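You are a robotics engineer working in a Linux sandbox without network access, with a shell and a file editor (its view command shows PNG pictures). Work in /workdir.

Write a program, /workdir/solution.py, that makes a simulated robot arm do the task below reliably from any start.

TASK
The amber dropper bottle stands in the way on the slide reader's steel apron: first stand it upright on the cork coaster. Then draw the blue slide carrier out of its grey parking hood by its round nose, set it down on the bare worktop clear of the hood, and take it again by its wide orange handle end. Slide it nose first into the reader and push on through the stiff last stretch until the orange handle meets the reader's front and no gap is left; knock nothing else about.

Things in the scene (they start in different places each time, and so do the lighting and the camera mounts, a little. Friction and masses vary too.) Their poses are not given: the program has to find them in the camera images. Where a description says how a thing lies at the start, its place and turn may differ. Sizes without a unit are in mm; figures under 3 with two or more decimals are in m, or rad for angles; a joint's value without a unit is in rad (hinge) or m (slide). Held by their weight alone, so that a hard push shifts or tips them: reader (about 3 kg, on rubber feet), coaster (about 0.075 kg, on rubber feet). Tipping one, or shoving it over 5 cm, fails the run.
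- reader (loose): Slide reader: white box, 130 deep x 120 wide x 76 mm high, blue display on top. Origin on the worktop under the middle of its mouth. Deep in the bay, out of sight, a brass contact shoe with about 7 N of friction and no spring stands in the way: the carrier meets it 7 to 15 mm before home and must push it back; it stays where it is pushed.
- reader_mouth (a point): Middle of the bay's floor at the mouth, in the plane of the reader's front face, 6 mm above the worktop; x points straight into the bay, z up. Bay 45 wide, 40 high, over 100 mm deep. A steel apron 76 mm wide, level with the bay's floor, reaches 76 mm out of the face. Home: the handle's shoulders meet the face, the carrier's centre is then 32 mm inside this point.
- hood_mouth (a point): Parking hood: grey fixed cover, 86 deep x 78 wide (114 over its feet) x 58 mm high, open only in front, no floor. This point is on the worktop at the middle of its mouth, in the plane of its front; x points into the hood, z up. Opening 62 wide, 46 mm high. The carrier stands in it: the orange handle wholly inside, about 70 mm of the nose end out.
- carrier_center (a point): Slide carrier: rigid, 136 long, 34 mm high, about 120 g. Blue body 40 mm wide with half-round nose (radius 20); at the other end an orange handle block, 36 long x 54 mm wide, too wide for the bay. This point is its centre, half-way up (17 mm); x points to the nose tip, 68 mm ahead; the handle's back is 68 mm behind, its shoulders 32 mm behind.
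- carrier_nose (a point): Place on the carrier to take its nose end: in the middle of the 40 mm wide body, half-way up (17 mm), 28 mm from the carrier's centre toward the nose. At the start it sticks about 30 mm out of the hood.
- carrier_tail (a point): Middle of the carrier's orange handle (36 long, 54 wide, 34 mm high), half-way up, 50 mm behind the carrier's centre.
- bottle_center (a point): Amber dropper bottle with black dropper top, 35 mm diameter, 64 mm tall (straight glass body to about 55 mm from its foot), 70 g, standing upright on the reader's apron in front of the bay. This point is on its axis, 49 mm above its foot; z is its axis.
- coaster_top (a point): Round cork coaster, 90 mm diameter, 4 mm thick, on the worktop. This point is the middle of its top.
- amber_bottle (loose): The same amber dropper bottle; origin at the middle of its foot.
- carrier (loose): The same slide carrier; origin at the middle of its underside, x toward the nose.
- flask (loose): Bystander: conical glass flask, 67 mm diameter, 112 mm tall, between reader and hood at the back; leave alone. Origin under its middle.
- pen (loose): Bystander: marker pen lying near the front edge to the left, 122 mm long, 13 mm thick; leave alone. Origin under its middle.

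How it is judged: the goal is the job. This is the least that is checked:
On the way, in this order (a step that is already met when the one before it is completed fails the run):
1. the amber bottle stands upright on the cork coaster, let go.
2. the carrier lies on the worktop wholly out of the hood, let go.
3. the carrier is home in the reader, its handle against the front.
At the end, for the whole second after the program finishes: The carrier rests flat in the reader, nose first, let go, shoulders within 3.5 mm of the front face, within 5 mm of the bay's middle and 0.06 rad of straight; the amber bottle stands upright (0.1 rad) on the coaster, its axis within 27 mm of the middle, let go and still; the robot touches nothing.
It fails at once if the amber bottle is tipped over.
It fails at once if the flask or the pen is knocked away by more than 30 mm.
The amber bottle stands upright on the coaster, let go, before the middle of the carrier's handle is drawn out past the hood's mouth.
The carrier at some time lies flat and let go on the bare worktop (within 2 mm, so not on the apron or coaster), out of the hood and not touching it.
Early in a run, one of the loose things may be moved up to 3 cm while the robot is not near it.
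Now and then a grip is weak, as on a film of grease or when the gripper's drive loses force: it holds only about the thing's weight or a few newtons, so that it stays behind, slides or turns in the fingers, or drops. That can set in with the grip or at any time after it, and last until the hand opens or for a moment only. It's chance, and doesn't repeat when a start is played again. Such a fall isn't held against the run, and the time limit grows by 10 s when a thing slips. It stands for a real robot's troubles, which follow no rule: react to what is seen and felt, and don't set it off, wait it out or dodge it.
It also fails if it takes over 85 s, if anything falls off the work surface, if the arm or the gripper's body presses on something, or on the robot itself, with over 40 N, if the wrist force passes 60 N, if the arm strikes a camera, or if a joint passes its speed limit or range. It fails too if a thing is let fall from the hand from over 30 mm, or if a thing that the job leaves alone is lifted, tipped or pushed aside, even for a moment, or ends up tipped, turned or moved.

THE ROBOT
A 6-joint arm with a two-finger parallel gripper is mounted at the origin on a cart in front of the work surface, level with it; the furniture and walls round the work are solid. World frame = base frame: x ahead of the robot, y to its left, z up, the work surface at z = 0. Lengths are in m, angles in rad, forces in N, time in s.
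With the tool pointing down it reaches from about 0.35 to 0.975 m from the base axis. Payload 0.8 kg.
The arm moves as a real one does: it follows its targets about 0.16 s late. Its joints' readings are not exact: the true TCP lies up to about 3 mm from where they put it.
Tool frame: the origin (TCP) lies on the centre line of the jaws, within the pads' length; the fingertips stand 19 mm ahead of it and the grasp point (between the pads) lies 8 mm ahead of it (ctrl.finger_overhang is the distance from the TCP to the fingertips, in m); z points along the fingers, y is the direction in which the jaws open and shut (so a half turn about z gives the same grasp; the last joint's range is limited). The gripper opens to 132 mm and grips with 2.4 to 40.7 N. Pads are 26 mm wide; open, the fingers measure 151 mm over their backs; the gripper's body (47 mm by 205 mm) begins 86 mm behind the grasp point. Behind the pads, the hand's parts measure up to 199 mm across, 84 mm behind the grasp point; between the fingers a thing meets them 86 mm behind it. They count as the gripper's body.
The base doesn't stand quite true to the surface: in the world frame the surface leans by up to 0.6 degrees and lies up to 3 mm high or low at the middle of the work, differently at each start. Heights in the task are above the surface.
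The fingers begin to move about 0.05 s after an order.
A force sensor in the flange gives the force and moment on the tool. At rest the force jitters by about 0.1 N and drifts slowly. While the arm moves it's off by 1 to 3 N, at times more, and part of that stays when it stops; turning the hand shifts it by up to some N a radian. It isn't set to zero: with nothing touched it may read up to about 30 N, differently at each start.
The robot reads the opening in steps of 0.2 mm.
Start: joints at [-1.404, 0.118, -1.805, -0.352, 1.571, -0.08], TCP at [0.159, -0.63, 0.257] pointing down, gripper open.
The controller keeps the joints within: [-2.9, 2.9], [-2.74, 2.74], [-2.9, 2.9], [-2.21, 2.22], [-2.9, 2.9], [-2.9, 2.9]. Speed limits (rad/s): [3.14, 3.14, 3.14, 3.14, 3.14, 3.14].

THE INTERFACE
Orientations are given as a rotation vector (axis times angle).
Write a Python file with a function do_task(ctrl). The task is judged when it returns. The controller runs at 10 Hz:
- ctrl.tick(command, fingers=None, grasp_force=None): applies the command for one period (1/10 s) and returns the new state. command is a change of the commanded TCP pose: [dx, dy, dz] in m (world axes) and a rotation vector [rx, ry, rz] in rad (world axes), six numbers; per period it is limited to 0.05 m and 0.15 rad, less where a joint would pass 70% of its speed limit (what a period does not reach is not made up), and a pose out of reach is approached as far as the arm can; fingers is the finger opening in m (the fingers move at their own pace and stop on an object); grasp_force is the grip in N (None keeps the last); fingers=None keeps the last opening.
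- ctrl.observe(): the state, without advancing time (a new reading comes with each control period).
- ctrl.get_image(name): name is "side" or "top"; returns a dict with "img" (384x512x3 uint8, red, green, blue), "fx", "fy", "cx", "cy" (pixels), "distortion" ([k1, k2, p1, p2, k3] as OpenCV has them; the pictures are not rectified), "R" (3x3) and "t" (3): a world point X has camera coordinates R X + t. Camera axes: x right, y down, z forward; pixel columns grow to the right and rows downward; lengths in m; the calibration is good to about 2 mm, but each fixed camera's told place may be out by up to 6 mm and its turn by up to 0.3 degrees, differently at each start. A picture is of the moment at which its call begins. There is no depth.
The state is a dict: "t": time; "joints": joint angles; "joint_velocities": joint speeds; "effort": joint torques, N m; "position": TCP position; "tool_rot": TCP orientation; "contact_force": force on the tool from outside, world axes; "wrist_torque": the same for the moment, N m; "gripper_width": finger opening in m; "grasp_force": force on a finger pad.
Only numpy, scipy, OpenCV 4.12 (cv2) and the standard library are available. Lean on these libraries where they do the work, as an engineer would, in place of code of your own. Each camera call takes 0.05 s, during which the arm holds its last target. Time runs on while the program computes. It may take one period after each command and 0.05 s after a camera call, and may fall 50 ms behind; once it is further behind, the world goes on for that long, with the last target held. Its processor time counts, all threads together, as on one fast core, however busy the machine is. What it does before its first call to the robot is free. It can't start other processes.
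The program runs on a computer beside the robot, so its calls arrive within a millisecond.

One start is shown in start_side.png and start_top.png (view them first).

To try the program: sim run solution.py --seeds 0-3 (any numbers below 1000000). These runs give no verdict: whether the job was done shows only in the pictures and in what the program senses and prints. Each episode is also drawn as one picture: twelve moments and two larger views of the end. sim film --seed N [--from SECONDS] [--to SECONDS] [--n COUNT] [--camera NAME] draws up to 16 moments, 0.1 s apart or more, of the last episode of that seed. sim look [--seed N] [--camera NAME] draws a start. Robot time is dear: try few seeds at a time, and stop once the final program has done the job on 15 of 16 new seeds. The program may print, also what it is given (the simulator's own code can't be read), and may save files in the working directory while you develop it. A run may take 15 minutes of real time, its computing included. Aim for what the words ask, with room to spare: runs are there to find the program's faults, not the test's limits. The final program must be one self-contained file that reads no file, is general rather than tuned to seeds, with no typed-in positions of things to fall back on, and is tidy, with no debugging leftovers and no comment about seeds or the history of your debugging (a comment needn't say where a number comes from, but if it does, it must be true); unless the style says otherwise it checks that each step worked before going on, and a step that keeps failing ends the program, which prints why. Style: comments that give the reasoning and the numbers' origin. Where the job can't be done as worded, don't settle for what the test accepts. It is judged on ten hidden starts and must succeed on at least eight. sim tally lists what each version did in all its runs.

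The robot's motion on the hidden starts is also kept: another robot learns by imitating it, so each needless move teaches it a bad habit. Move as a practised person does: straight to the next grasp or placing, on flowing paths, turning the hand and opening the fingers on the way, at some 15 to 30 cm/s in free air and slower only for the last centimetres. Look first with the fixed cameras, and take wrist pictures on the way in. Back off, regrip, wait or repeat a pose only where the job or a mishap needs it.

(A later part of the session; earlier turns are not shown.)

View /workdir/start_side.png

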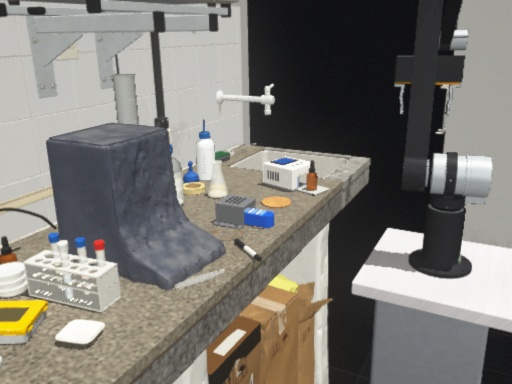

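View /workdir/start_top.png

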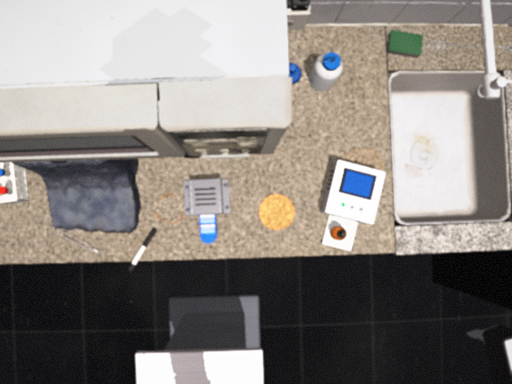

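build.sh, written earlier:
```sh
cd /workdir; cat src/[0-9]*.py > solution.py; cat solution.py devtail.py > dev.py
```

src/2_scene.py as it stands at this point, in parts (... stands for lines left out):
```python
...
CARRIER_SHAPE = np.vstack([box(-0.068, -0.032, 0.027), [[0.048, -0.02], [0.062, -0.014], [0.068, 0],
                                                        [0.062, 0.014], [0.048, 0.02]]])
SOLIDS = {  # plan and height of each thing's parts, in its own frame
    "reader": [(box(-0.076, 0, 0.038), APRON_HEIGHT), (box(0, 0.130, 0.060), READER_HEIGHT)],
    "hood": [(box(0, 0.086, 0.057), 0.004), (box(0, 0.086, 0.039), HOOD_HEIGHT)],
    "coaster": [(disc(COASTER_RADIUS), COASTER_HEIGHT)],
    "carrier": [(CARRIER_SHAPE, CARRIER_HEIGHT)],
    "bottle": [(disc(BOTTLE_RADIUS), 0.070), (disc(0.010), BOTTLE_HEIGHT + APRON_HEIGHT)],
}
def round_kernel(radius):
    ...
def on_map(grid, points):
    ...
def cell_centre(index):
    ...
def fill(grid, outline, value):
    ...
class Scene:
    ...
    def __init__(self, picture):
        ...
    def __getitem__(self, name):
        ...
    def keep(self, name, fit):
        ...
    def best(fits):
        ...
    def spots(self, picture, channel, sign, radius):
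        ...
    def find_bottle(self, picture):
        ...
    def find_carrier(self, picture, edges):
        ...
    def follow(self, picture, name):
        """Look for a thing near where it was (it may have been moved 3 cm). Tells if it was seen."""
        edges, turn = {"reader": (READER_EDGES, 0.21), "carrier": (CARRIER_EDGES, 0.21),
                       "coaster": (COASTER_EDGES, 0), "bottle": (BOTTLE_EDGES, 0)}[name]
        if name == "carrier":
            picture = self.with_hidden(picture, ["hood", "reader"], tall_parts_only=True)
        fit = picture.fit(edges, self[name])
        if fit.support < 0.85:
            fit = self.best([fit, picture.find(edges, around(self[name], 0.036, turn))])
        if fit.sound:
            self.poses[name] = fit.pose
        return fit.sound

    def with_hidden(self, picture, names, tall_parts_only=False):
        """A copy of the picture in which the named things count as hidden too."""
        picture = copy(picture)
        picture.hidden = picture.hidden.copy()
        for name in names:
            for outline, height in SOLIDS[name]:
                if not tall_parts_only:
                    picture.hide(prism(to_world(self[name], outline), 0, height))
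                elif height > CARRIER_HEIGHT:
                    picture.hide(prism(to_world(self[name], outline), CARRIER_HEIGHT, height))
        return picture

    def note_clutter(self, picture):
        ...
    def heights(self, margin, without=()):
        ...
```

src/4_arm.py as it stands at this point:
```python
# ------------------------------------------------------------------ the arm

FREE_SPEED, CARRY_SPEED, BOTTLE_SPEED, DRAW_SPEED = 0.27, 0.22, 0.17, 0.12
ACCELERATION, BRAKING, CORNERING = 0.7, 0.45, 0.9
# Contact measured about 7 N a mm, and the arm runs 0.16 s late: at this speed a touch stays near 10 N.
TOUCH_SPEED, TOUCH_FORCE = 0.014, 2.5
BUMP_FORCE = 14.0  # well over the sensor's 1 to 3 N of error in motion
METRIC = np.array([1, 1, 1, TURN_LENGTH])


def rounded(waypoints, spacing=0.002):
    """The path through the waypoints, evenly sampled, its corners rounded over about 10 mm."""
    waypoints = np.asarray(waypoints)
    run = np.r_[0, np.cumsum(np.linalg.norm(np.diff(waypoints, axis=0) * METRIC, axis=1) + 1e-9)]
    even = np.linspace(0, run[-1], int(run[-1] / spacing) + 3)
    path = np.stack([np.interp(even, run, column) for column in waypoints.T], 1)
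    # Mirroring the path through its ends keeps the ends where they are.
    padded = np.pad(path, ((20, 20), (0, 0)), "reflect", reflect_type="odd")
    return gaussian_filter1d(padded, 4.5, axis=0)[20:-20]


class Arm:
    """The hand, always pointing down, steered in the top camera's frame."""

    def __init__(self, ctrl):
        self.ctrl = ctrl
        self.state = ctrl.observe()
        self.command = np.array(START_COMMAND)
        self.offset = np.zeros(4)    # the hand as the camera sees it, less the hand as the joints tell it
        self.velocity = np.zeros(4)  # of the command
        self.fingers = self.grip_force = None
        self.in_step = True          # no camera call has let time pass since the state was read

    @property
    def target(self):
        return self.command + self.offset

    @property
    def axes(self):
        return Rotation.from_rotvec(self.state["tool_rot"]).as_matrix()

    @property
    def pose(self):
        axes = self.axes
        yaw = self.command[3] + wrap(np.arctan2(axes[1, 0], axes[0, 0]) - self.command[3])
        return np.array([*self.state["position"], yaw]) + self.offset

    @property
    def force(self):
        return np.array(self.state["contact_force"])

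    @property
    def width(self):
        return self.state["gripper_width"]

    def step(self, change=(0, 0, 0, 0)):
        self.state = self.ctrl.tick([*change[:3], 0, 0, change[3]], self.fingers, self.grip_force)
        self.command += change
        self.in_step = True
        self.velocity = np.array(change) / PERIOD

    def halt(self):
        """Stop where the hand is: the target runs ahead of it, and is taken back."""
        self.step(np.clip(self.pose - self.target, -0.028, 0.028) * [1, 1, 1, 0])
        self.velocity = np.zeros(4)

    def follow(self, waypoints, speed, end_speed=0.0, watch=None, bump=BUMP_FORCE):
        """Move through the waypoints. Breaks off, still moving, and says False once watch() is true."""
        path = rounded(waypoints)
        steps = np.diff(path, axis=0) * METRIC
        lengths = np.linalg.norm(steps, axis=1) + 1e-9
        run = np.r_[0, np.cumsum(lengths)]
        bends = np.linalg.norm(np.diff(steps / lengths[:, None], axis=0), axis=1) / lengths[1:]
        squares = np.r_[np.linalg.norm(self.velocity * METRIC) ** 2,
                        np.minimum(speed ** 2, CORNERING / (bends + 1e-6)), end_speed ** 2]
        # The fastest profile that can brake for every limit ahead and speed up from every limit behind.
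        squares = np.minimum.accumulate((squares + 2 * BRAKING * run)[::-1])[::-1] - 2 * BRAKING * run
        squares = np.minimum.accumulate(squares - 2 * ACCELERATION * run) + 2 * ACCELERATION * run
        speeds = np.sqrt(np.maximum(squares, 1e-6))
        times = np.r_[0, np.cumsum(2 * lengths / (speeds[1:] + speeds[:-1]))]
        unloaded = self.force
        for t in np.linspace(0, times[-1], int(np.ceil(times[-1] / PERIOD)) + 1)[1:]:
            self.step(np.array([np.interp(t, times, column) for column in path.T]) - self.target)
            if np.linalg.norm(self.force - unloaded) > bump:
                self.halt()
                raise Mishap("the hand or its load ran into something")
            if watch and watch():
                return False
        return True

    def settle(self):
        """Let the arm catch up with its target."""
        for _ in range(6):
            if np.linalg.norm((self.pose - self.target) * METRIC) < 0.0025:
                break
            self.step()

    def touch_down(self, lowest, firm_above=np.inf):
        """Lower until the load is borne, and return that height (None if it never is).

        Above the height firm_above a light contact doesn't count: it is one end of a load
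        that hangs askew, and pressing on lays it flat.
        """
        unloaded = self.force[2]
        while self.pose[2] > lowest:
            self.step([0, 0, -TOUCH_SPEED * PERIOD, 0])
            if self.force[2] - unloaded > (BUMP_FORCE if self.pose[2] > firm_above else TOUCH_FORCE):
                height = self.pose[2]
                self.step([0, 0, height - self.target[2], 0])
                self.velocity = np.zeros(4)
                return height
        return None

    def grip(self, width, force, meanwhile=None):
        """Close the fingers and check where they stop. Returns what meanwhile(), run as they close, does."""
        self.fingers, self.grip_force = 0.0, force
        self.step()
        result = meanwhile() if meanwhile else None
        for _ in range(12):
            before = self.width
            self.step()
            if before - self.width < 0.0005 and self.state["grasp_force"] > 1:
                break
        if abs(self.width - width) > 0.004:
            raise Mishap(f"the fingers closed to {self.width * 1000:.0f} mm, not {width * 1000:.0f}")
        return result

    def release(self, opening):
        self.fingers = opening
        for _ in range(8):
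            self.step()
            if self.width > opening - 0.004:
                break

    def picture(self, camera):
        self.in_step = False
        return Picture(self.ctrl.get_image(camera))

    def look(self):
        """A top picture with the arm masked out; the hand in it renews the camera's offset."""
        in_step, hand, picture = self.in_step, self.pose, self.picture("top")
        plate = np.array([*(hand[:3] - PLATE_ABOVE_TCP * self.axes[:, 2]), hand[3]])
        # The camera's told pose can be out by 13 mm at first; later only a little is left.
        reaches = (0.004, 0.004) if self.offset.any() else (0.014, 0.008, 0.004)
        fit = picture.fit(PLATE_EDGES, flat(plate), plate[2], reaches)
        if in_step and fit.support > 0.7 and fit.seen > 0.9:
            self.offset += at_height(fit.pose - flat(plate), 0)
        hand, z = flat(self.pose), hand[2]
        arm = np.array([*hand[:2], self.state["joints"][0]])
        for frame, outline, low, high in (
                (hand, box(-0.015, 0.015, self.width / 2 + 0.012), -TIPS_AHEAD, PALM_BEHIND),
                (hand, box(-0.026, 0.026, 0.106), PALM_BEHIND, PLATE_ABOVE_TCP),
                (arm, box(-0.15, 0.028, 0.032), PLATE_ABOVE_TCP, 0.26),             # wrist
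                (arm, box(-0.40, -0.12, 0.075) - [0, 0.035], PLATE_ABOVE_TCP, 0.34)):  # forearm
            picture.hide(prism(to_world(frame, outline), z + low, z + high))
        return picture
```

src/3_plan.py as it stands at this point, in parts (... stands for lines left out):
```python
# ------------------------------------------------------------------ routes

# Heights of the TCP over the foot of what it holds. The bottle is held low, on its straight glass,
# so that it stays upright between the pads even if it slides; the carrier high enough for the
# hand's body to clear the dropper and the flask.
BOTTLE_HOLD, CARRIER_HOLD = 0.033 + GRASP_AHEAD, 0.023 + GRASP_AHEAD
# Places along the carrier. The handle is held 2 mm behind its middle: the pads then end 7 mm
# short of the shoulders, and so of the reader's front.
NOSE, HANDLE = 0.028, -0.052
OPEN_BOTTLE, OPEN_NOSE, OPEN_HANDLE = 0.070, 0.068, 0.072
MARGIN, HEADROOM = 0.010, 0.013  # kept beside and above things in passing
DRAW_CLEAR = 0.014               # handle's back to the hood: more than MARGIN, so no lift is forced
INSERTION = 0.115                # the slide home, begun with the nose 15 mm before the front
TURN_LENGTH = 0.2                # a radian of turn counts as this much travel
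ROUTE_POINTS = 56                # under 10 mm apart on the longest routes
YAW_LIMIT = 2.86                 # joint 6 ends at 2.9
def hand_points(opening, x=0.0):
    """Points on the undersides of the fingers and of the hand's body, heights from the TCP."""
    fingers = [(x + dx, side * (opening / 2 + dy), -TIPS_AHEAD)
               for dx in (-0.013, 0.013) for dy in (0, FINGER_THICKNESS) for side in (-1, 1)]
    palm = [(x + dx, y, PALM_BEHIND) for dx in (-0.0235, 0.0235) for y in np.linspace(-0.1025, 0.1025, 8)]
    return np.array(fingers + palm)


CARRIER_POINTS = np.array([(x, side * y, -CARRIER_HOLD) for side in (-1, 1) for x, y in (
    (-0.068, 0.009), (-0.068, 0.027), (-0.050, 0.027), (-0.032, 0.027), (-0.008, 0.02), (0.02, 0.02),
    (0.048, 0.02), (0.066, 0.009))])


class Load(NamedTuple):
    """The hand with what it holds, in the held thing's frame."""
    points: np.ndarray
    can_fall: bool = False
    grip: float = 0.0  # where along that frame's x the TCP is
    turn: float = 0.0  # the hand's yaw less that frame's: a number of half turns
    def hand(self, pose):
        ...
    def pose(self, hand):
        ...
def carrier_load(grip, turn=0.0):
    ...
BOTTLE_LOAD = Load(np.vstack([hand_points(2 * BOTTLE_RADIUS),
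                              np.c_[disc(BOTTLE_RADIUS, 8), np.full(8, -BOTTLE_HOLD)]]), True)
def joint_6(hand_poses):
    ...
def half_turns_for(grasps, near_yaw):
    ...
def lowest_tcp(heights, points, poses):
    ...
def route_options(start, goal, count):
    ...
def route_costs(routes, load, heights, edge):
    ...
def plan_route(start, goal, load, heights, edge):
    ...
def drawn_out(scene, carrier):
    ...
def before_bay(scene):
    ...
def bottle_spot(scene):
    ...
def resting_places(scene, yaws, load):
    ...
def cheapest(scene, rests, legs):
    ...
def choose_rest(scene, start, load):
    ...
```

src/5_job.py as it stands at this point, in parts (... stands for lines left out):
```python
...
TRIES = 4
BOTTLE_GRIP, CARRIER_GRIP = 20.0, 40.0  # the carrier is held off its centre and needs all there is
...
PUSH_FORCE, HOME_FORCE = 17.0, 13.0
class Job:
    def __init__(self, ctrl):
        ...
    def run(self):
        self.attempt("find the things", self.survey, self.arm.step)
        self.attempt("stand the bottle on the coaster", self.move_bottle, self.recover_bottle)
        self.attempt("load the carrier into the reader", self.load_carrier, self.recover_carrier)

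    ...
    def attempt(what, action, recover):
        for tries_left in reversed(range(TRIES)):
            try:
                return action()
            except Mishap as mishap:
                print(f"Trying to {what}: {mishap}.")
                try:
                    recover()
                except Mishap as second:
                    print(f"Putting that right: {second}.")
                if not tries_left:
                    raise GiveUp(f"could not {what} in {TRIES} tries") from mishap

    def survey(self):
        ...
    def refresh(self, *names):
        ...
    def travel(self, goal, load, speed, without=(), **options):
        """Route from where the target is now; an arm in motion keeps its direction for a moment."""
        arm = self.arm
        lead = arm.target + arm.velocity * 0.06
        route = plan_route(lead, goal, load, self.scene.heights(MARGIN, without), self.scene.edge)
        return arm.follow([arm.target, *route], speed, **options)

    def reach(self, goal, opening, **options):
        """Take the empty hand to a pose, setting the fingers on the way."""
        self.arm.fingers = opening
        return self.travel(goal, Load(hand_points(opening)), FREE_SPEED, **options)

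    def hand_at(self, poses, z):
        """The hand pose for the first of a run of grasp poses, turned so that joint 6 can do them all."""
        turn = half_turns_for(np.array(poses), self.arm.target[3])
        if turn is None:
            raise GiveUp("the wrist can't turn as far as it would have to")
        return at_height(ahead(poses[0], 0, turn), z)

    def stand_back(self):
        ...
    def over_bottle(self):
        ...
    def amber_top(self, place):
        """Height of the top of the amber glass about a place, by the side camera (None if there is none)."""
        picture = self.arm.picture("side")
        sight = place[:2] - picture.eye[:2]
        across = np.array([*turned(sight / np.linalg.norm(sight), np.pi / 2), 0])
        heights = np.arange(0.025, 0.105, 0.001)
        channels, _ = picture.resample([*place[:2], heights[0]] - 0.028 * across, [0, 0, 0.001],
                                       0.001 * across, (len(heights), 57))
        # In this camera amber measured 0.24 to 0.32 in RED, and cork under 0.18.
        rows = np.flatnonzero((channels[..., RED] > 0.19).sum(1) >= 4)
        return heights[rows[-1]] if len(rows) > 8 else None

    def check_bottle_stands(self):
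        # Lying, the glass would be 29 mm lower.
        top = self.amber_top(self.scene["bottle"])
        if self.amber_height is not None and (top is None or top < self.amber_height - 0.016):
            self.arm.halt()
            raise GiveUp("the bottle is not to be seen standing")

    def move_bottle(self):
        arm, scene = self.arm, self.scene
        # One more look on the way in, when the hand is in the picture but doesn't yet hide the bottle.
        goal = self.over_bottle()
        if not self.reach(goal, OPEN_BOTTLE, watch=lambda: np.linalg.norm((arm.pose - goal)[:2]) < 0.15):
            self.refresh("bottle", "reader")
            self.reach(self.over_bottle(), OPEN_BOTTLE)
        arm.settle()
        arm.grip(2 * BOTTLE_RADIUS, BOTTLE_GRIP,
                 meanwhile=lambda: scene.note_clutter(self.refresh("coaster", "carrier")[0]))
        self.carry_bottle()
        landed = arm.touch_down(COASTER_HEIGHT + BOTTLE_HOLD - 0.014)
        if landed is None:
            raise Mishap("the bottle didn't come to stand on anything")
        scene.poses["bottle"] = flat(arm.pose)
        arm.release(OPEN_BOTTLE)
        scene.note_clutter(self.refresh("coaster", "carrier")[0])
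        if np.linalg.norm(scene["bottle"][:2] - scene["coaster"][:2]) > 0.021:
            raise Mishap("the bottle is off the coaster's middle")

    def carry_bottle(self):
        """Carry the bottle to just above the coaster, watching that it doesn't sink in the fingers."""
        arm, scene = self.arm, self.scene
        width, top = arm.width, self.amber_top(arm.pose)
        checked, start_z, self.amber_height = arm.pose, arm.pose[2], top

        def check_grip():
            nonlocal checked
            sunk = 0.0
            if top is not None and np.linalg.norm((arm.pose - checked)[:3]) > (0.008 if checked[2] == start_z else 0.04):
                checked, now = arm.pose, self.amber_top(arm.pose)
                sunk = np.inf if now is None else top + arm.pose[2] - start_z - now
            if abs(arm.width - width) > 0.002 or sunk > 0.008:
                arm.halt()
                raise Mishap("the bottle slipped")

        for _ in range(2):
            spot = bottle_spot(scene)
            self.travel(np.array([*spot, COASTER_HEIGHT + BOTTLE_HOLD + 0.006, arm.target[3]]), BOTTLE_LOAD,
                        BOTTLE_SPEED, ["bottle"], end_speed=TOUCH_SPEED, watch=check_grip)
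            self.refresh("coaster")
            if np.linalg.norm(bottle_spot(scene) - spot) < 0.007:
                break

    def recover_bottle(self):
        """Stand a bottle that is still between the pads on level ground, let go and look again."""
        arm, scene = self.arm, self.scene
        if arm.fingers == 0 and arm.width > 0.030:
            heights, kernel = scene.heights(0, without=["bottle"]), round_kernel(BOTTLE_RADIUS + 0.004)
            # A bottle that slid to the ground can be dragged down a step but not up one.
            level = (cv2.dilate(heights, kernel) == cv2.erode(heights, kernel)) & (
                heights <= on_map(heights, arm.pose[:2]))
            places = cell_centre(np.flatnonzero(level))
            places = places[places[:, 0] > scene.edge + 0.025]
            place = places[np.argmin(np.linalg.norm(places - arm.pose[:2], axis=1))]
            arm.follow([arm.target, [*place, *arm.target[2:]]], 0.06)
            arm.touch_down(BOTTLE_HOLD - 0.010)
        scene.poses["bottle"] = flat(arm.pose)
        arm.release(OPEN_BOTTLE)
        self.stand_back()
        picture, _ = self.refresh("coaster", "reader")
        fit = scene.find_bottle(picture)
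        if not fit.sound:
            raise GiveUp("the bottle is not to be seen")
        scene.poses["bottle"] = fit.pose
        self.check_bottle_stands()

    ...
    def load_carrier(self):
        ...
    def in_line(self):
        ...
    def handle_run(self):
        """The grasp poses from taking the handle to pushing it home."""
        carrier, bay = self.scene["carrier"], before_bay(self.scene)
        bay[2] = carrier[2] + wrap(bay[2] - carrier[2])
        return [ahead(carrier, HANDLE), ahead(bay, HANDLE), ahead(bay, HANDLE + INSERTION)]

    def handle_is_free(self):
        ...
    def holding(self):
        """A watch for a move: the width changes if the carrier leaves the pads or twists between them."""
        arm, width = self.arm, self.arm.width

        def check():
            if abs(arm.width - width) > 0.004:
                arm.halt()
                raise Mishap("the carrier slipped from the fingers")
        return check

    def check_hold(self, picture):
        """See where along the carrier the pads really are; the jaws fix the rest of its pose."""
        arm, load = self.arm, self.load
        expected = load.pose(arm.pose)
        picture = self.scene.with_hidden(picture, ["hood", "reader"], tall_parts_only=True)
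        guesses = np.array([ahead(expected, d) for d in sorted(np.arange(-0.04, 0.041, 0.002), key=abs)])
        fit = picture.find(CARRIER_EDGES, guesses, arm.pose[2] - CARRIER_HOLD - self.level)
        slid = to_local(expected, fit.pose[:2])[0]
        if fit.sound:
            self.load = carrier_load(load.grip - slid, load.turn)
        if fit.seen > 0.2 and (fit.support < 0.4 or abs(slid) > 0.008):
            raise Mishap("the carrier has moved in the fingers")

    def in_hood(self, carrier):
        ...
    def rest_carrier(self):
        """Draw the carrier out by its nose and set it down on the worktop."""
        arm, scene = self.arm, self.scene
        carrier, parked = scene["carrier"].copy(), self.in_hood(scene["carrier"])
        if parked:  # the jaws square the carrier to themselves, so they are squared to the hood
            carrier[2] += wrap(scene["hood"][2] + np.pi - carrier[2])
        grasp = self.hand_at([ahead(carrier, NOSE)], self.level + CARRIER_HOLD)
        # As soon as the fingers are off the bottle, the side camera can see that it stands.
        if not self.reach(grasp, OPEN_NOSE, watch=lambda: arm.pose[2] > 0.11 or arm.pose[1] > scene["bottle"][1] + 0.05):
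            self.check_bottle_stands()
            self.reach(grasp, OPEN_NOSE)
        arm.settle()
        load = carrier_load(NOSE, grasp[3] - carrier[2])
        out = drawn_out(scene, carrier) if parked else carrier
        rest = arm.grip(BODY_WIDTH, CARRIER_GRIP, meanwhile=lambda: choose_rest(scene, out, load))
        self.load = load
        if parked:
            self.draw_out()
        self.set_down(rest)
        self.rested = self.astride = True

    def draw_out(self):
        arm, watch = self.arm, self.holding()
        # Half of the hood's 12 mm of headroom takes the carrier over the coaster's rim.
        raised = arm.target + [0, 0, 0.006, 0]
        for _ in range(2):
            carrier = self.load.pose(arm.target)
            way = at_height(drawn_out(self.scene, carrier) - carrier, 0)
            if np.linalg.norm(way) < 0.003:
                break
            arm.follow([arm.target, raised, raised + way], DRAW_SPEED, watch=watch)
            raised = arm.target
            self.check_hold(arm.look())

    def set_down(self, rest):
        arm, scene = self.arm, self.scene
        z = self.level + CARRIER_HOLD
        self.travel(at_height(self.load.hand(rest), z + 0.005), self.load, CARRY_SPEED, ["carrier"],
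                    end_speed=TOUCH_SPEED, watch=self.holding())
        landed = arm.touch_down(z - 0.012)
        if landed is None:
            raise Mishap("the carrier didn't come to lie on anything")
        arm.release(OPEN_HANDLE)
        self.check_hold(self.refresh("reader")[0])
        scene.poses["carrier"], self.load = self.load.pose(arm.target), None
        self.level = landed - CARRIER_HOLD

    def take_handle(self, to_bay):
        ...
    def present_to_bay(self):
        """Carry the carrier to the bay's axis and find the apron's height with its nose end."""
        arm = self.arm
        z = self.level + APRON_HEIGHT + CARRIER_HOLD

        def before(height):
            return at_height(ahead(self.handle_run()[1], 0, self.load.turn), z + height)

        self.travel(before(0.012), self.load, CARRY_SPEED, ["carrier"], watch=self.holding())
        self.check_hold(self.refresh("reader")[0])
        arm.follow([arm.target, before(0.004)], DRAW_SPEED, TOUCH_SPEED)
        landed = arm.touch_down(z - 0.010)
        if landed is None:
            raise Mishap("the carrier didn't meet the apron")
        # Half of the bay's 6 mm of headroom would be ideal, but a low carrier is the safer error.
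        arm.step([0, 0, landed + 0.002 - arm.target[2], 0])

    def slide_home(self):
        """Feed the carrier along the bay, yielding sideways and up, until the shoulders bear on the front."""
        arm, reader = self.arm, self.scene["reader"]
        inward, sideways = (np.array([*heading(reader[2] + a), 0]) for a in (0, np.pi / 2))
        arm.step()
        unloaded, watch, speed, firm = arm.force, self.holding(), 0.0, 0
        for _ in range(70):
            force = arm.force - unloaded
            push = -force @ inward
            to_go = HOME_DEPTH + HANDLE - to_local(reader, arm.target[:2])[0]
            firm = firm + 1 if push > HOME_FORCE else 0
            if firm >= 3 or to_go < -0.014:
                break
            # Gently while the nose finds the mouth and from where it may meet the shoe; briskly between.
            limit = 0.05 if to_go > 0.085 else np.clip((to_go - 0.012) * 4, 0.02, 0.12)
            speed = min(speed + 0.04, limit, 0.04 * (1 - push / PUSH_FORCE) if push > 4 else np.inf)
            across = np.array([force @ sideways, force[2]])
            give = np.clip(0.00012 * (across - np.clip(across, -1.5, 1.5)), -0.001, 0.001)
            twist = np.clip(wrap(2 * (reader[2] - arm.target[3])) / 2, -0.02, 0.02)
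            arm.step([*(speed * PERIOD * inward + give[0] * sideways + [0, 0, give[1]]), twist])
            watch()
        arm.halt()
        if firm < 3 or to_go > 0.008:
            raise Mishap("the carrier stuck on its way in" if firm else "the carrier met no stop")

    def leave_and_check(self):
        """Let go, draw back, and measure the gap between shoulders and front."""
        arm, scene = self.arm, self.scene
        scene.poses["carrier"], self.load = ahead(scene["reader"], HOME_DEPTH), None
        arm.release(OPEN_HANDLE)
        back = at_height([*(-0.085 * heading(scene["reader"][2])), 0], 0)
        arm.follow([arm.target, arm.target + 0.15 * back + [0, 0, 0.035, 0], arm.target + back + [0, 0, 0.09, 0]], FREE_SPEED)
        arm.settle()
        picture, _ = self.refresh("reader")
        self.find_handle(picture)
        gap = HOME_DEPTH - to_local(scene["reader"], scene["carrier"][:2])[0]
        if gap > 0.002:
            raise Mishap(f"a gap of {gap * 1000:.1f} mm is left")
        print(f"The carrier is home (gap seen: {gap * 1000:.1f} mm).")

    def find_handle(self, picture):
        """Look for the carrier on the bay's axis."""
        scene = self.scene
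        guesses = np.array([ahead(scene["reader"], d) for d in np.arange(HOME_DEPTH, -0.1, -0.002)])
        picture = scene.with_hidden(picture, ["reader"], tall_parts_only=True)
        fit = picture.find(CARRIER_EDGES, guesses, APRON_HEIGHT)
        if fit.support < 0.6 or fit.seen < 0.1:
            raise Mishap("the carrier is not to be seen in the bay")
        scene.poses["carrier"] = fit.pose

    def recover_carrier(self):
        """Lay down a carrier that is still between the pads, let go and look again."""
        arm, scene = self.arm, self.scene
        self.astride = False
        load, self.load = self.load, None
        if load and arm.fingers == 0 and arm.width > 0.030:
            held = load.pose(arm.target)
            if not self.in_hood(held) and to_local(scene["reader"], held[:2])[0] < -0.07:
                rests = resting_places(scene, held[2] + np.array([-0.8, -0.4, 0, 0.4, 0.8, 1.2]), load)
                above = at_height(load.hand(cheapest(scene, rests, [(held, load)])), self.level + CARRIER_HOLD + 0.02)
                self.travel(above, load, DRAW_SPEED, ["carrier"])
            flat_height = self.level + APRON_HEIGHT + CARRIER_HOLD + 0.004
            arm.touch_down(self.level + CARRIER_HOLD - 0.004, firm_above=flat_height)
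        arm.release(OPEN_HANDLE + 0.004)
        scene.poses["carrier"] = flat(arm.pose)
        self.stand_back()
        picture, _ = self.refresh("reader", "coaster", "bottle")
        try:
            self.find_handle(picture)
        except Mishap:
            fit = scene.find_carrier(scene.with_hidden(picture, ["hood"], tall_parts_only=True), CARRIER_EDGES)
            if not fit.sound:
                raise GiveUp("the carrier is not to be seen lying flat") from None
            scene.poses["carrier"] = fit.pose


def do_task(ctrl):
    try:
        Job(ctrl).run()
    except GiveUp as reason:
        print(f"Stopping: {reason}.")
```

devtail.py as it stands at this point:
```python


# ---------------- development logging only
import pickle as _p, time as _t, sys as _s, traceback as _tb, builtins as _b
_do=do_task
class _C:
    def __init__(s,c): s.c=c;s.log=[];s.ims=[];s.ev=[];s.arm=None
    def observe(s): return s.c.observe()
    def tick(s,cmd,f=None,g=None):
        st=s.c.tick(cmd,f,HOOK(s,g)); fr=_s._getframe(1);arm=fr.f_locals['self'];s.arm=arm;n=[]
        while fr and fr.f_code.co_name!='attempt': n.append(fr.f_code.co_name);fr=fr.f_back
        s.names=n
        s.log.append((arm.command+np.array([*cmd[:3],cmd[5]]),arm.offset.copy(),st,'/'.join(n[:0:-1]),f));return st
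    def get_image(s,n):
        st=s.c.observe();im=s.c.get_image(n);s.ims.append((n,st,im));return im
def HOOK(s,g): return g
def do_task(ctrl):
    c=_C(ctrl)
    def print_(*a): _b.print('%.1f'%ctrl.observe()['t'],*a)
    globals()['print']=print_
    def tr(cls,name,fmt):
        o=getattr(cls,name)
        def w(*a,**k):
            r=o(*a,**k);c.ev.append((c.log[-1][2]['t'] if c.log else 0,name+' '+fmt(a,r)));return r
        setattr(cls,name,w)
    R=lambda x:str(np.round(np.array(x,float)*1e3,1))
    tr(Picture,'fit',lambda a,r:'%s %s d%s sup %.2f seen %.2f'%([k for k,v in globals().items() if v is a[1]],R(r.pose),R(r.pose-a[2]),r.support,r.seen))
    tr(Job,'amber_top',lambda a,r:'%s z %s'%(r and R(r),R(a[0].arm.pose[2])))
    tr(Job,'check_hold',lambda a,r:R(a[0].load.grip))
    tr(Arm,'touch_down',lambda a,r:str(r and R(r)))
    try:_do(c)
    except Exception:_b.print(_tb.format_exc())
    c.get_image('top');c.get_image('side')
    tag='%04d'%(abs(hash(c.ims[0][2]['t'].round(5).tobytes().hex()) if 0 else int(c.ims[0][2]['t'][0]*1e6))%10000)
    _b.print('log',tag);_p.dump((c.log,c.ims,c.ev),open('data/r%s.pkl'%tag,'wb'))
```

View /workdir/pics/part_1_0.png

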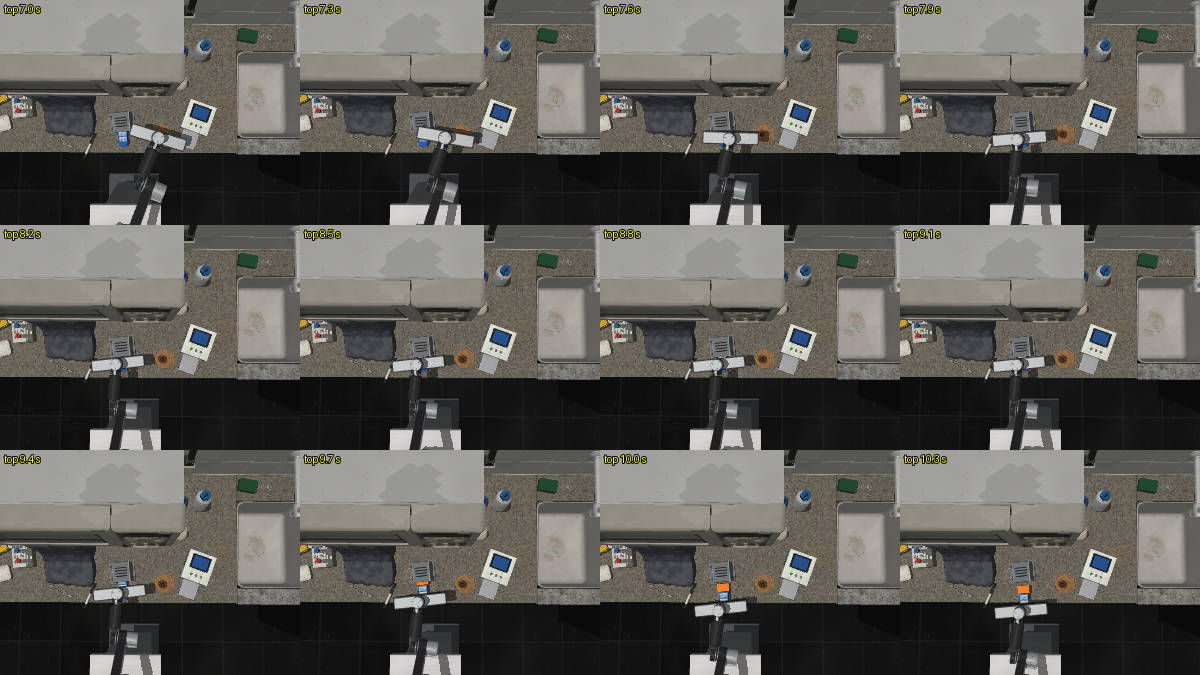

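```bash
cd /workdir; python3 - <<'E'
p='src/2_scene.py';s=open(p).read()
a=s.index("        fit = picture.fit(edges, self[name])");b=s.index("    def with_hidden")
s=s[:a]+'''        fit = picture.fit(edges, self[name])
        if fit.support < 0.8:
            # Only a clearly better match elsewhere counts as a move.
            moved = picture.find(edges, around(self[name], 0.036, turn))
            if moved.support * moved.seen > fit.support * fit.seen + 0.15 and moved.support > 0.45:
                fit = moved
        if fit.sound and fit.seen > (0.6 if name == "bottle" else 0.3):
            self.poses[name] = fit.pose

'''+s[b:]
s=s.replace(" (it may have been moved 3 cm). Tells if it was seen.",": it may have been moved by 3 cm.")
open(p,'w').write(s)

p='src/4_arm.py';s=open(p).read()
s=s.replace("BUMP_FORCE = 14.0  # well over the sensor's 1 to 3 N of error in motion","BUMP_FORCE = 10.0  # well over the sensor's 1 to 3 N of error in motion")
s=s.replace("watch=None, bump=BUMP_FORCE):","watch=None):").replace("> bump:","> BUMP_FORCE:")
s=s.replace('''                raise Mishap("the hand or its load ran into something")
''','''                raise Mishap("the hand or its load ran into something")
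            unloaded += 0.1 * (self.force - unloaded)  # the zero wanders as the hand turns
''')
open(p,'w').write(s)
p='src/3_plan.py';s=open(p).read()
s=s.replace('''# Places along the carrier. The handle is held 2 mm behind its middle: the pads then end 7 mm
# short of the shoulders, and so of the reader's front.
NOSE, HANDLE = 0.028, -0.052''','''# Places along the carrier. The handle is held 3 mm behind its middle: the pads then end 8 mm
# short of the shoulders, and so of the reader's front.
NOSE, HANDLE = 0.028, -0.053''').replace("a number of half turns","half turns, and any twist in the jaws")
open(p,'w').write(s)
E
cat > src/5_job.py <<'E'
# ------------------------------------------------------------------ the job

TRIES = 4
BOTTLE_GRIP, CARRIER_GRIP = 20.0, 40.0  # the carrier is held off its centre and needs all there is
# The shoe and the floor's friction measured about 10 N together; the reader's 3 kg on rubber feet
# should stand over 20 N. The feed slows to nothing at PUSH_FORCE.
HOME_FORCE, PUSH_FORCE = 14.5, 20.0
OFF_CENTRE = 0.022  # of the 27 mm allowed the bottle, 5 are kept for errors of measurement


class Job:
    def __init__(self, ctrl):
        self.arm = Arm(ctrl)
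        self.scene = None
        self.amber_height = None  # top of the standing bottle's glass, as the side camera sees it
        self.level = 0.0          # the worktop's height where the carrier last lay, as the arm tells it
        self.load = None          # the hold on the carrier, while there is one
        self.rested = False       # the carrier has been set down on the worktop and let go
        self.astride = False      # the open hand still stands at the nose after setting it down

    def run(self):
        self.attempt("find the things", self.survey, self.arm.step)
        self.place_bottle()
        self.attempt("load the carrier into the reader", self.load_carrier, self.recover_carrier)
        if self.bottle_is_off_centre():  # one of the two was moved after the bottle was placed
            self.place_bottle()
            self.stand_back()
            self.check_bottle_stands()

    @staticmethod
    def attempt(what, action, recover):
        for _ in range(TRIES):
            try:
                return action()
            except Mishap as mishap:
                print(f"Trying to {what}: {mishap}.")
            try:
                recover()
            except Mishap as mishap:
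                print(f"Putting that right: {mishap}.")
        raise GiveUp(f"could not {what} in {TRIES} tries")

    # ---- looking and getting about

    def survey(self):
        self.scene = Scene(self.arm.look())

    def refresh(self, held=None):
        """Look again: any of the loose things may have been moved while the hand was elsewhere."""
        picture, scene = self.arm.look(), self.scene
        if held:
            scene.poses[held] = self.load.pose(self.arm.pose) if self.load else flat(self.arm.pose)
        for name in ("reader", "coaster", "bottle", "carrier"):
            if name != held:
                scene.follow(picture, name)
        if held == "carrier":
            self.check_hold(picture)
        scene.note_clutter(picture)
        return picture

    def travel(self, goal, load, speed, without=(), **options):
        """Route from where the target is now; an arm in motion keeps its direction for a moment."""
        arm = self.arm
        lead = arm.target + arm.velocity * 0.06
        route = plan_route(lead, goal, load, self.scene.heights(MARGIN, without), self.scene.edge)
        return arm.follow([arm.target, *route], speed, **options)

    def reach(self, goal, opening, **options):
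        """Take the empty hand to a pose, setting the fingers on the way."""
        self.arm.fingers = opening
        return self.travel(goal, Load(hand_points(opening)), FREE_SPEED, **options)

    def approach(self, grasp, opening):
        """Reach for grasp(), with a last look from afar, before the hand hides what it is after."""
        arm, goal = self.arm, grasp()

        def within(distance):
            return np.linalg.norm((arm.pose - goal)[:2]) < distance

        if not within(0.17):
            self.reach(goal, opening, watch=lambda: within(0.125))
            self.refresh()
        self.reach(grasp(), opening)
        arm.settle()

    def hand_at(self, poses, z):
        """The hand pose for the first of a run of grasp poses, turned so that joint 6 can do them all."""
        turn = half_turns_for(np.array(poses), self.arm.target[3])
        if turn is None:
            raise GiveUp("the wrist can't turn as far as it would have to")
        return at_height(ahead(poses[0], 0, turn), z)

    def stand_back(self):
        """Withdraw the open hand up and towards the base, lying across, out of the top camera's way."""
        x, y, _, _ = self.arm.target
        place = max(np.hypot(x, y) - 0.15, INNER_REACH) * heading(np.arctan2(y, x))
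        self.reach(self.hand_at([[*place, 0.0]], 0.10), self.arm.fingers)
        self.arm.settle()

    # ---- the bottle

    def place_bottle(self):
        self.attempt("stand the bottle on the coaster", self.move_bottle, self.recover_bottle)

    def bottle_is_off_centre(self):
        return np.linalg.norm((self.scene["bottle"] - self.scene["coaster"])[:2]) > OFF_CENTRE

    def amber_top(self, place):
        """Height of the top of the amber glass about a place, by the side camera (None if there is none)."""
        picture = self.arm.picture("side")
        sight = place[:2] - picture.eye[:2]
        across = np.array([*turned(sight / np.linalg.norm(sight), np.pi / 2), 0])
        heights = np.arange(0.020, 0.105, 0.001)
        channels, _ = picture.resample([*place[:2], heights[0]] - 0.028 * across, [0, 0, 0.001],
                                       0.001 * across, (len(heights), 57))
        # In this camera amber measured 0.24 to 0.32 in RED, and lit cork under 0.18.
        rows = np.flatnonzero((channels[..., RED] > 0.19).sum(1) >= 4)
        return heights[rows[-1]] if len(rows) > 8 else None

    def check_bottle_stands(self):
        # Lying, the glass would be 29 mm lower.
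        top = self.amber_top(self.scene["bottle"])
        if self.amber_height is not None and (top is None or top < self.amber_height - 0.018):
            self.arm.halt()
            raise GiveUp("the bottle is not to be seen standing")

    def move_bottle(self):
        arm, scene = self.arm, self.scene
        # With the jaws parallel to the reader's front, neither finger has to go between it and the bottle.
        self.approach(lambda: self.hand_at([[*scene["bottle"][:2], scene["reader"][2]]], APRON_HEIGHT + BOTTLE_HOLD),
                      OPEN_BOTTLE)
        arm.grip(2 * BOTTLE_RADIUS, BOTTLE_GRIP, meanwhile=lambda: self.refresh(held="bottle"))
        self.carry_bottle()
        if arm.touch_down(COASTER_HEIGHT + BOTTLE_HOLD - 0.014) is None:
            raise Mishap("the bottle didn't come to stand on anything")
        arm.release(OPEN_BOTTLE)
        self.refresh(held="bottle")
        if self.bottle_is_off_centre():
            raise Mishap("the bottle is off the coaster's middle")
        # The hand leaves upwards whatever comes next, which shows the bottle to the side camera.
        arm.follow([arm.target, arm.target + [0, 0, 0.045, 0]], FREE_SPEED, end_speed=FREE_SPEED)
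        self.check_bottle_stands()

    def carry_bottle(self):
        """Carry the bottle to just above the coaster, watching that it doesn't sink in the fingers."""
        arm, scene = self.arm, self.scene
        start, width, top = arm.pose, arm.width, self.amber_top(arm.pose)
        checked, self.amber_height = start, top

        def check_grip():
            nonlocal checked
            sunk = 0.0
            # The first look is due once it should have lifted, then one every 5 cm.
            due = np.linalg.norm((arm.pose - checked)[:3]) > (0.008 if checked is start else 0.05)
            if due and top is not None:
                checked, now = arm.pose, self.amber_top(arm.pose)
                sunk = np.inf if now is None else top + checked[2] - start[2] - now
            if abs(arm.width - width) > 0.002 or sunk > 0.007:
                arm.halt()
                raise Mishap("the bottle slipped")

        for _ in range(2):
            spot = bottle_spot(scene)
            self.travel(np.array([*spot, COASTER_HEIGHT + BOTTLE_HOLD + 0.005, arm.target[3]]), BOTTLE_LOAD,
                        BOTTLE_SPEED, ["bottle"], end_speed=TOUCH_SPEED, watch=check_grip)
            scene.follow(arm.look(), "coaster")
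            if np.linalg.norm(bottle_spot(scene) - spot) < 0.007:
                break

    def recover_bottle(self):
        """Stand a bottle that is still between the pads on level ground, let go and look again."""
        arm, scene = self.arm, self.scene
        if arm.fingers == 0 and arm.width > 0.030:
            heights, kernel = scene.heights(0, without=["bottle"]), round_kernel(BOTTLE_RADIUS + 0.004)
            # A bottle that slid to the ground can be dragged down a step but not up one.
            level = cv2.dilate(heights, kernel) == cv2.erode(heights, kernel)
            places = cell_centre(np.flatnonzero(level & (heights <= on_map(heights, arm.pose[:2]))))
            places = places[places[:, 0] > scene.edge + 0.025]
            place = places[np.argmin(np.linalg.norm(places - arm.pose[:2], axis=1))]
            arm.follow([arm.target, [*place, *arm.target[2:]]], 0.06)
            arm.touch_down(BOTTLE_HOLD - 0.010)
        if arm.fingers == 0:
            scene.poses["bottle"] = flat(arm.pose)
        arm.release(OPEN_BOTTLE)
        self.stand_back()
        fit = scene.find_bottle(arm.look())
        if fit.support < 0.6:
            raise GiveUp("the bottle is not to be seen standing")
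        scene.poses["bottle"] = fit.pose
        self.refresh()

    # ---- the carrier

    def load_carrier(self):
        if not (self.rested and self.handle_is_free()):
            self.rest_carrier()
        entered = self.in_bay(self.scene["carrier"])
        self.take_handle(APRON_HEIGHT if entered else 0)
        if not entered:
            self.present_to_bay()
        self.slide_home()
        self.leave_and_check()

    def in_hood(self, carrier):
        hood = self.scene["hood"]
        x, y = to_local(hood, carrier[:2])
        return x > -CARRIER_HALF_LENGTH - 0.008 and abs(y) < 0.02 and abs(wrap(carrier[2] - hood[2])) > 2.8

    def in_bay(self, carrier):
        reader = self.scene["reader"]
        x, y = to_local(reader, carrier[:2])
        return x > 0.008 - CARRIER_HALF_LENGTH and abs(y) < 0.015 and abs(wrap(carrier[2] - reader[2])) < 0.3

    def bay_pose(self):
        """The pose before the bay, by the shorter turn from where the carrier points."""
        carrier, bay = self.scene["carrier"], before_bay(self.scene)
        return np.array([*bay[:2], carrier[2] + wrap(bay[2] - carrier[2])])

    def handle_run(self):
        """The grasp poses from taking the handle to pushing it home."""
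        bay = self.bay_pose()
        return np.array([ahead(self.scene["carrier"], HANDLE), ahead(bay, HANDLE), ahead(bay, HANDLE + INSERTION)])

    def handle_is_free(self):
        run = self.handle_run()
        needed = lowest_tcp(self.scene.heights(0.002, without=["carrier"]), hand_points(OPEN_HANDLE), run[0])
        return self.in_bay(self.scene["carrier"]) or (needed < CARRIER_HOLD and half_turns_for(run, 0) is not None)

    def holding(self):
        """A watch for a move: the width changes if the carrier leaves the pads or twists between them."""
        arm, width = self.arm, self.arm.width

        def check():
            if abs(arm.width - width) > 0.004:
                arm.halt()
                raise Mishap("the carrier slipped from the fingers")
        return check

    def check_hold(self, picture):
        """Measure the hold by the carrier's free end, which the hand doesn't hide."""
        arm, load, scene = self.arm, self.load, self.scene
        expected = load.pose(arm.pose)
        picture = scene.with_hidden(picture, ["hood", "reader"], tall_parts_only=True)
        guesses = np.array([ahead(expected, d) for d in sorted(np.arange(-0.04, 0.041, 0.002), key=abs)])
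        fit = picture.find(CARRIER_EDGES, guesses, arm.pose[2] - CARRIER_HOLD - self.level)
        free_end = -0.05 * np.sign(load.grip)
        slid, aside = to_local(expected, ahead(fit.pose, free_end)[:2]) - [free_end, 0]
        if fit.sound:
            self.load = carrier_load(load.grip - slid, load.turn - aside / (free_end - load.grip))
            scene.poses["carrier"] = self.load.pose(arm.pose)
        if fit.seen > 0.2 and (fit.support < 0.4 or abs(slid) > 0.008):
            raise Mishap("the carrier has moved in the fingers")

    def nose_grasp(self):
        carrier = self.scene["carrier"].copy()
        if self.in_hood(carrier):  # the jaws square the carrier to themselves, so they are squared to the hood
            carrier[2] += wrap(self.scene["hood"][2] + np.pi - carrier[2])
        return self.hand_at([ahead(carrier, NOSE)], self.level + CARRIER_HOLD)

    def rest_carrier(self):
        """Draw the carrier out by its nose and set it down on the worktop."""
        arm, scene = self.arm, self.scene
        self.approach(self.nose_grasp, OPEN_NOSE)
        self.refresh()
        if self.bottle_is_off_centre():  # it has to be in place before the carrier comes out
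            self.place_bottle()
            self.approach(self.nose_grasp, OPEN_NOSE)
        parked = self.in_hood(scene["carrier"])
        arm.grip(BODY_WIDTH, CARRIER_GRIP)
        self.load = carrier_load(NOSE, np.pi * round((arm.target[3] - scene["carrier"][2]) / np.pi))
        if parked:
            self.draw_out()
        self.set_down(choose_rest(scene, self.load.pose(arm.target), self.load))
        self.rested = self.astride = True

    def draw_out(self):
        arm, watch = self.arm, self.holding()
        # Half of the hood's 12 mm of headroom takes the carrier over the coaster's rim.
        raised = arm.target + [0, 0, 0.006, 0]
        for _ in range(2):
            carrier = self.load.pose(arm.target)
            way = at_height(drawn_out(self.scene, carrier) - carrier, 0)
            if np.linalg.norm(way) < 0.004:
                break
            arm.follow([arm.target, raised, raised + way], DRAW_SPEED, watch=watch)
            self.refresh(held="carrier")
            raised = arm.target

    def set_down(self, rest):
        arm, scene = self.arm, self.scene
        z = self.level + CARRIER_HOLD
        self.travel(at_height(self.load.hand(rest), z + 0.005), self.load, CARRY_SPEED, ["carrier"],
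                    end_speed=TOUCH_SPEED, watch=self.holding())
        landed = arm.touch_down(z - 0.012)
        if landed is None:
            raise Mishap("the carrier didn't come to lie on anything")
        arm.release(OPEN_HANDLE)
        self.refresh(held="carrier")
        self.load = None
        if lowest_tcp(scene.heights(0.002, without=["carrier"]), CARRIER_POINTS, scene["carrier"]) > CARRIER_HOLD + 0.001:
            raise Mishap("the carrier doesn't lie on bare worktop")
        self.level = landed - CARRIER_HOLD

    def take_handle(self, raised_by):
        arm, run = self.arm, self.handle_run()
        grasp = self.hand_at(run, self.level + CARRIER_HOLD + raised_by)
        if self.astride and abs(grasp[3] - arm.target[3]) < 0.1:
            grasp[3] = arm.target[3]
            arm.follow([arm.target, grasp], FREE_SPEED)  # the open fingers pass along its sides
        else:
            self.reach(grasp, OPEN_HANDLE)
        self.astride = False
        arm.settle()
        arm.grip(HANDLE_WIDTH, CARRIER_GRIP)
        self.load = carrier_load(HANDLE, grasp[3] - run[0, 2])

    def present_to_bay(self):
        """Carry the carrier to the bay's axis and find the apron's height with its nose end."""
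        arm = self.arm
        z = self.level + APRON_HEIGHT + CARRIER_HOLD
        self.travel(at_height(self.load.hand(self.bay_pose()), z + 0.012), self.load, CARRY_SPEED, ["carrier"],
                    watch=self.holding())
        self.refresh(held="carrier")
        arm.follow([arm.target, at_height(self.load.hand(self.bay_pose()), z + 0.003)], DRAW_SPEED, TOUCH_SPEED)
        landed = arm.touch_down(z - 0.010)
        if landed is None:
            raise Mishap("the carrier didn't meet the apron")
        # It goes in 2 mm above the floor, a third of the bay's headroom.
        arm.step([0, 0, landed + 0.002 - arm.target[2], 0])

    def slide_home(self):
        """Feed the carrier along the bay, yielding sideways and up, until the shoulders bear on the front."""
        arm, reader = self.arm, self.scene["reader"]
        inward, sideways = (np.array([*heading(reader[2] + a), 0]) for a in (0, np.pi / 2))
        unloaded, watch, speed, firm = arm.force, self.holding(), 0.0, 0
        for _ in range(70):
            force, carrier = arm.force - unloaded, self.load.pose(arm.pose)
            push, to_go = -force @ inward, HOME_DEPTH - to_local(reader, carrier[:2])[0]
            firm = firm + 1 if push > HOME_FORCE else 0
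            if firm == 3 or to_go < -0.007:
                break
            # Gently until the nose is well in the mouth, and from where it may meet the shoe.
            limit = 0.06 if to_go > 0.095 else np.clip((to_go - 0.018) * 3.5, 0.025, 0.13)
            speed = min(speed + 0.05, limit, 0.035 * (1 - push / PUSH_FORCE) if push > 4 else np.inf)
            # Each period gives way by about half of what would relieve the force, beyond the sensor's error.
            across = np.array([force @ sideways, force[2]])
            give = np.clip(0.00012 * (across - np.clip(across, -1.5, 1.5)), -0.001, 0.001)
            twist = np.clip(wrap(reader[2] - self.load.pose(arm.target)[2]), -0.02, 0.02)
            arm.step([*(speed * PERIOD * inward + give[0] * sideways + [0, 0, give[1]]), twist])
            watch()
        if firm < 3 or to_go > 0.008:
            arm.halt()
            raise Mishap("the carrier stuck on its way in" if firm else "the carrier met no stop")

    def leave_and_check(self):
        """Let go, draw back, and measure the gap between shoulders and front."""
        arm, scene = self.arm, self.scene
        scene.poses["carrier"], self.load = ahead(scene["reader"], HOME_DEPTH), None
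        # The push is taken off as the fingers open, or the hand would spring against the front.
        arm.fingers = OPEN_HANDLE
        arm.halt()
        arm.release(OPEN_HANDLE)
        back = at_height([*(-0.085 * heading(scene["reader"][2])), 0], 0.08)
        arm.follow([arm.target, arm.target + back * [0.3, 0.3, 0.5, 0], arm.target + back], FREE_SPEED)
        arm.settle()
        self.find_in_bay(self.refresh())
        gap = HOME_DEPTH - to_local(scene["reader"], scene["carrier"][:2])[0]
        if gap > 0.0022:  # the measurement is good to about 1 mm
            raise Mishap(f"a gap of {gap * 1000:.1f} mm is left")
        print(f"The carrier is home (gap seen: {gap * 1000:.1f} mm).")

    def find_in_bay(self, picture):
        scene = self.scene
        guesses = np.array([ahead(scene["reader"], d) for d in np.arange(HOME_DEPTH, -0.06, -0.002)])
        fit = scene.with_hidden(picture, ["reader"], tall_parts_only=True).find(CARRIER_EDGES, guesses, APRON_HEIGHT)
        if fit.support < 0.7 or fit.seen < 0.1:
            raise Mishap("the carrier is not to be seen in the bay")
        scene.poses["carrier"] = fit.pose

    def recover_carrier(self):
        """Lay down a carrier that is still between the pads, let go and look again."""
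        arm, scene = self.arm, self.scene
        load, self.load, self.astride = self.load, None, False
        if load and arm.fingers == 0 and arm.width > 0.030:
            held = load.pose(arm.target)
            if not self.in_hood(held) and not self.in_bay(held):
                rests = resting_places(scene, held[2] + np.array([-0.8, -0.4, 0, 0.4, 0.8, 1.2]), load)
                above = at_height(load.hand(cheapest(scene, rests, [(held, load)])), self.level + CARRIER_HOLD + 0.02)
                self.travel(above, load, DRAW_SPEED, ["carrier"])
            flat_height = self.level + APRON_HEIGHT + CARRIER_HOLD + 0.004
            arm.touch_down(self.level + CARRIER_HOLD - 0.004, firm_above=flat_height)
        if load:
            scene.poses["carrier"] = load.pose(arm.pose)
        arm.release(OPEN_HANDLE + 0.004)
        self.stand_back()
        picture = arm.look()
        try:
            self.find_in_bay(picture)
        except Mishap:
            fit = scene.find_carrier(scene.with_hidden(picture, ["hood"], tall_parts_only=True), CARRIER_EDGES)
            if not fit.sound:
                raise GiveUp("the carrier is not to be seen lying flat") from None
            scene.poses["carrier"] = fit.pose
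        self.refresh()


def do_task(ctrl):
    try:
        Job(ctrl).run()
    except GiveUp as reason:
        print(f"Stopping: {reason}.")
E
python3 - <<'E'
p='/workdir/devtail.py';s=open(p).read()
s=s.replace("lambda a,r:R(a[0].load.grip))","lambda a,r:R([a[0].load.grip,wrap(2*a[0].load.turn)/2]))")
s=s.replace("    c.get_image('top');","""    _b.print('hold',[e[1][11:] for e in c.ev if e[1].startswith('check_hold')],'land',[e[1][11:] for e in c.ev if e[1].startswith('touch')],'offset',R(c.arm.offset))
    L=c.log;held=[(round(b[2]['t'],1),round(b[2]['grasp_force'],1)) for a,b in zip(L,L[1:]) if b[4]==0 and 'grip' not in b[3] and b[2]['grasp_force']<15]
    _b.print('weak',held[:12],'stalls',[(round(b[2]['t'],1),round(b[2]['t']-a[2]['t'],2)) for a,b in zip(L,L[1:]) if b[2]['t']-a[2]['t']>.16])
    c.get_image('top');""")
open(p,'w').write(s)
E
sh build.sh; sim run dev.py --seeds 1-4
```

```text
seed 1: ran (34.77 s, 0.07 s of it while the program computed)
  peaks (forces smoothed over 0.04 s; joint_speed as a share of its limit): {'wrist_N': 24.95, 'joint_speed': 1.04}
  printed:
    15.7 Trying to load the carrier into the reader: the hand or its load ran into something.
    26.2 Trying to load the carrier into the reader: the hand or its load ran into something.
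    33.4 The carrier is home (gap seen: 1.7 mm).
    hold ['[ 28.2 -15.6]', '[24.4  0.5]', '[-48.9  15.8]'] land ['45.1', '20.3', '26.8'] offset [ -4.9   7.3   0.  -11.2]
    weak [(11.6, 14.1), (11.7, 9.0), (11.8, 8.9), (11.9, 8.9), (12.0, 8.9), (12.1, 8.9), (12.2, 8.9), (12.3, 8.9), (12.4, 8.9), (12.5, 8.9), (12.6, 8.9), (12.7, 8.9)] stalls [(10.8, 0.22), (18.1, 0.2), (28.3, 0.2)]
    log 4170
seed 2: ran (27.21 s, 0.11 s of it while the program computed)
  peaks (forces smoothed over 0.04 s; joint_speed as a share of its limit): {'wrist_N': 22.63, 'joint_speed': 0.44}
  printed:
    25.8 The carrier is home (gap seen: -1.7 mm).
    hold ['[28.7  9.4]', '[29.2  2.7]', '[-50.5  24.5]'] land ['46.7', '31.3', '35.6'] offset [  2.5   0.7   0.  -11.4]
    weak [] stalls [(10.8, 0.21)]
    log 2663
seed 3: ran (24.22 s, 0.07 s of it while the program computed)
  peaks (forces smoothed over 0.04 s; joint_speed as a share of its limit): {'wrist_N': 22.27, 'joint_speed': 0.51}
  printed:
    22.8 The carrier is home (gap seen: 0.4 mm).
    hold ['[29.1  2.8]', '[ 24.3 -68.8]', '[-48.2 -12.5]'] land ['45.4', '30.7', '38.3'] offset [ -0.8  -4.3   0.  -11.3]
    weak [] stalls [(5.4, 0.2), (10.7, 0.22)]
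    log 3151
seed 4: ran (26.2 s, 0.05 s of it while the program computed)
  peaks (forces smoothed over 0.04 s; joint_speed as a share of its limit): {'wrist_N': 19.45, 'joint_speed': 0.3}
  printed:
    22.4 Trying to load the carrier into the reader: the carrier met no stop.
    24.8 Stopping: the carrier is not to be seen lying flat.
    hold ['[27.2 -1.8]', '[ 28.3 -17.6]', '[-49.4  20.4]'] land ['46.4', '32.9', '40.3', '39.1'] offset [ -6.7   3.7   0.  -17.6]
    weak [(3.5, 12.2), (3.6, 12.2), (9.7, 7.0), (9.8, 5.8)] stalls [(10.8, 0.2)]
    log 0020
seed 1 drawn, picture: /workdir/pics/film_15_1.png
seed 2 drawn, picture: /workdir/pics/film_15_2.png
seed 3 drawn, picture: /workdir/pics/film_15_3.png
seed 4 drawn, picture: /workdir/pics/film_15_4.png
4 run
```

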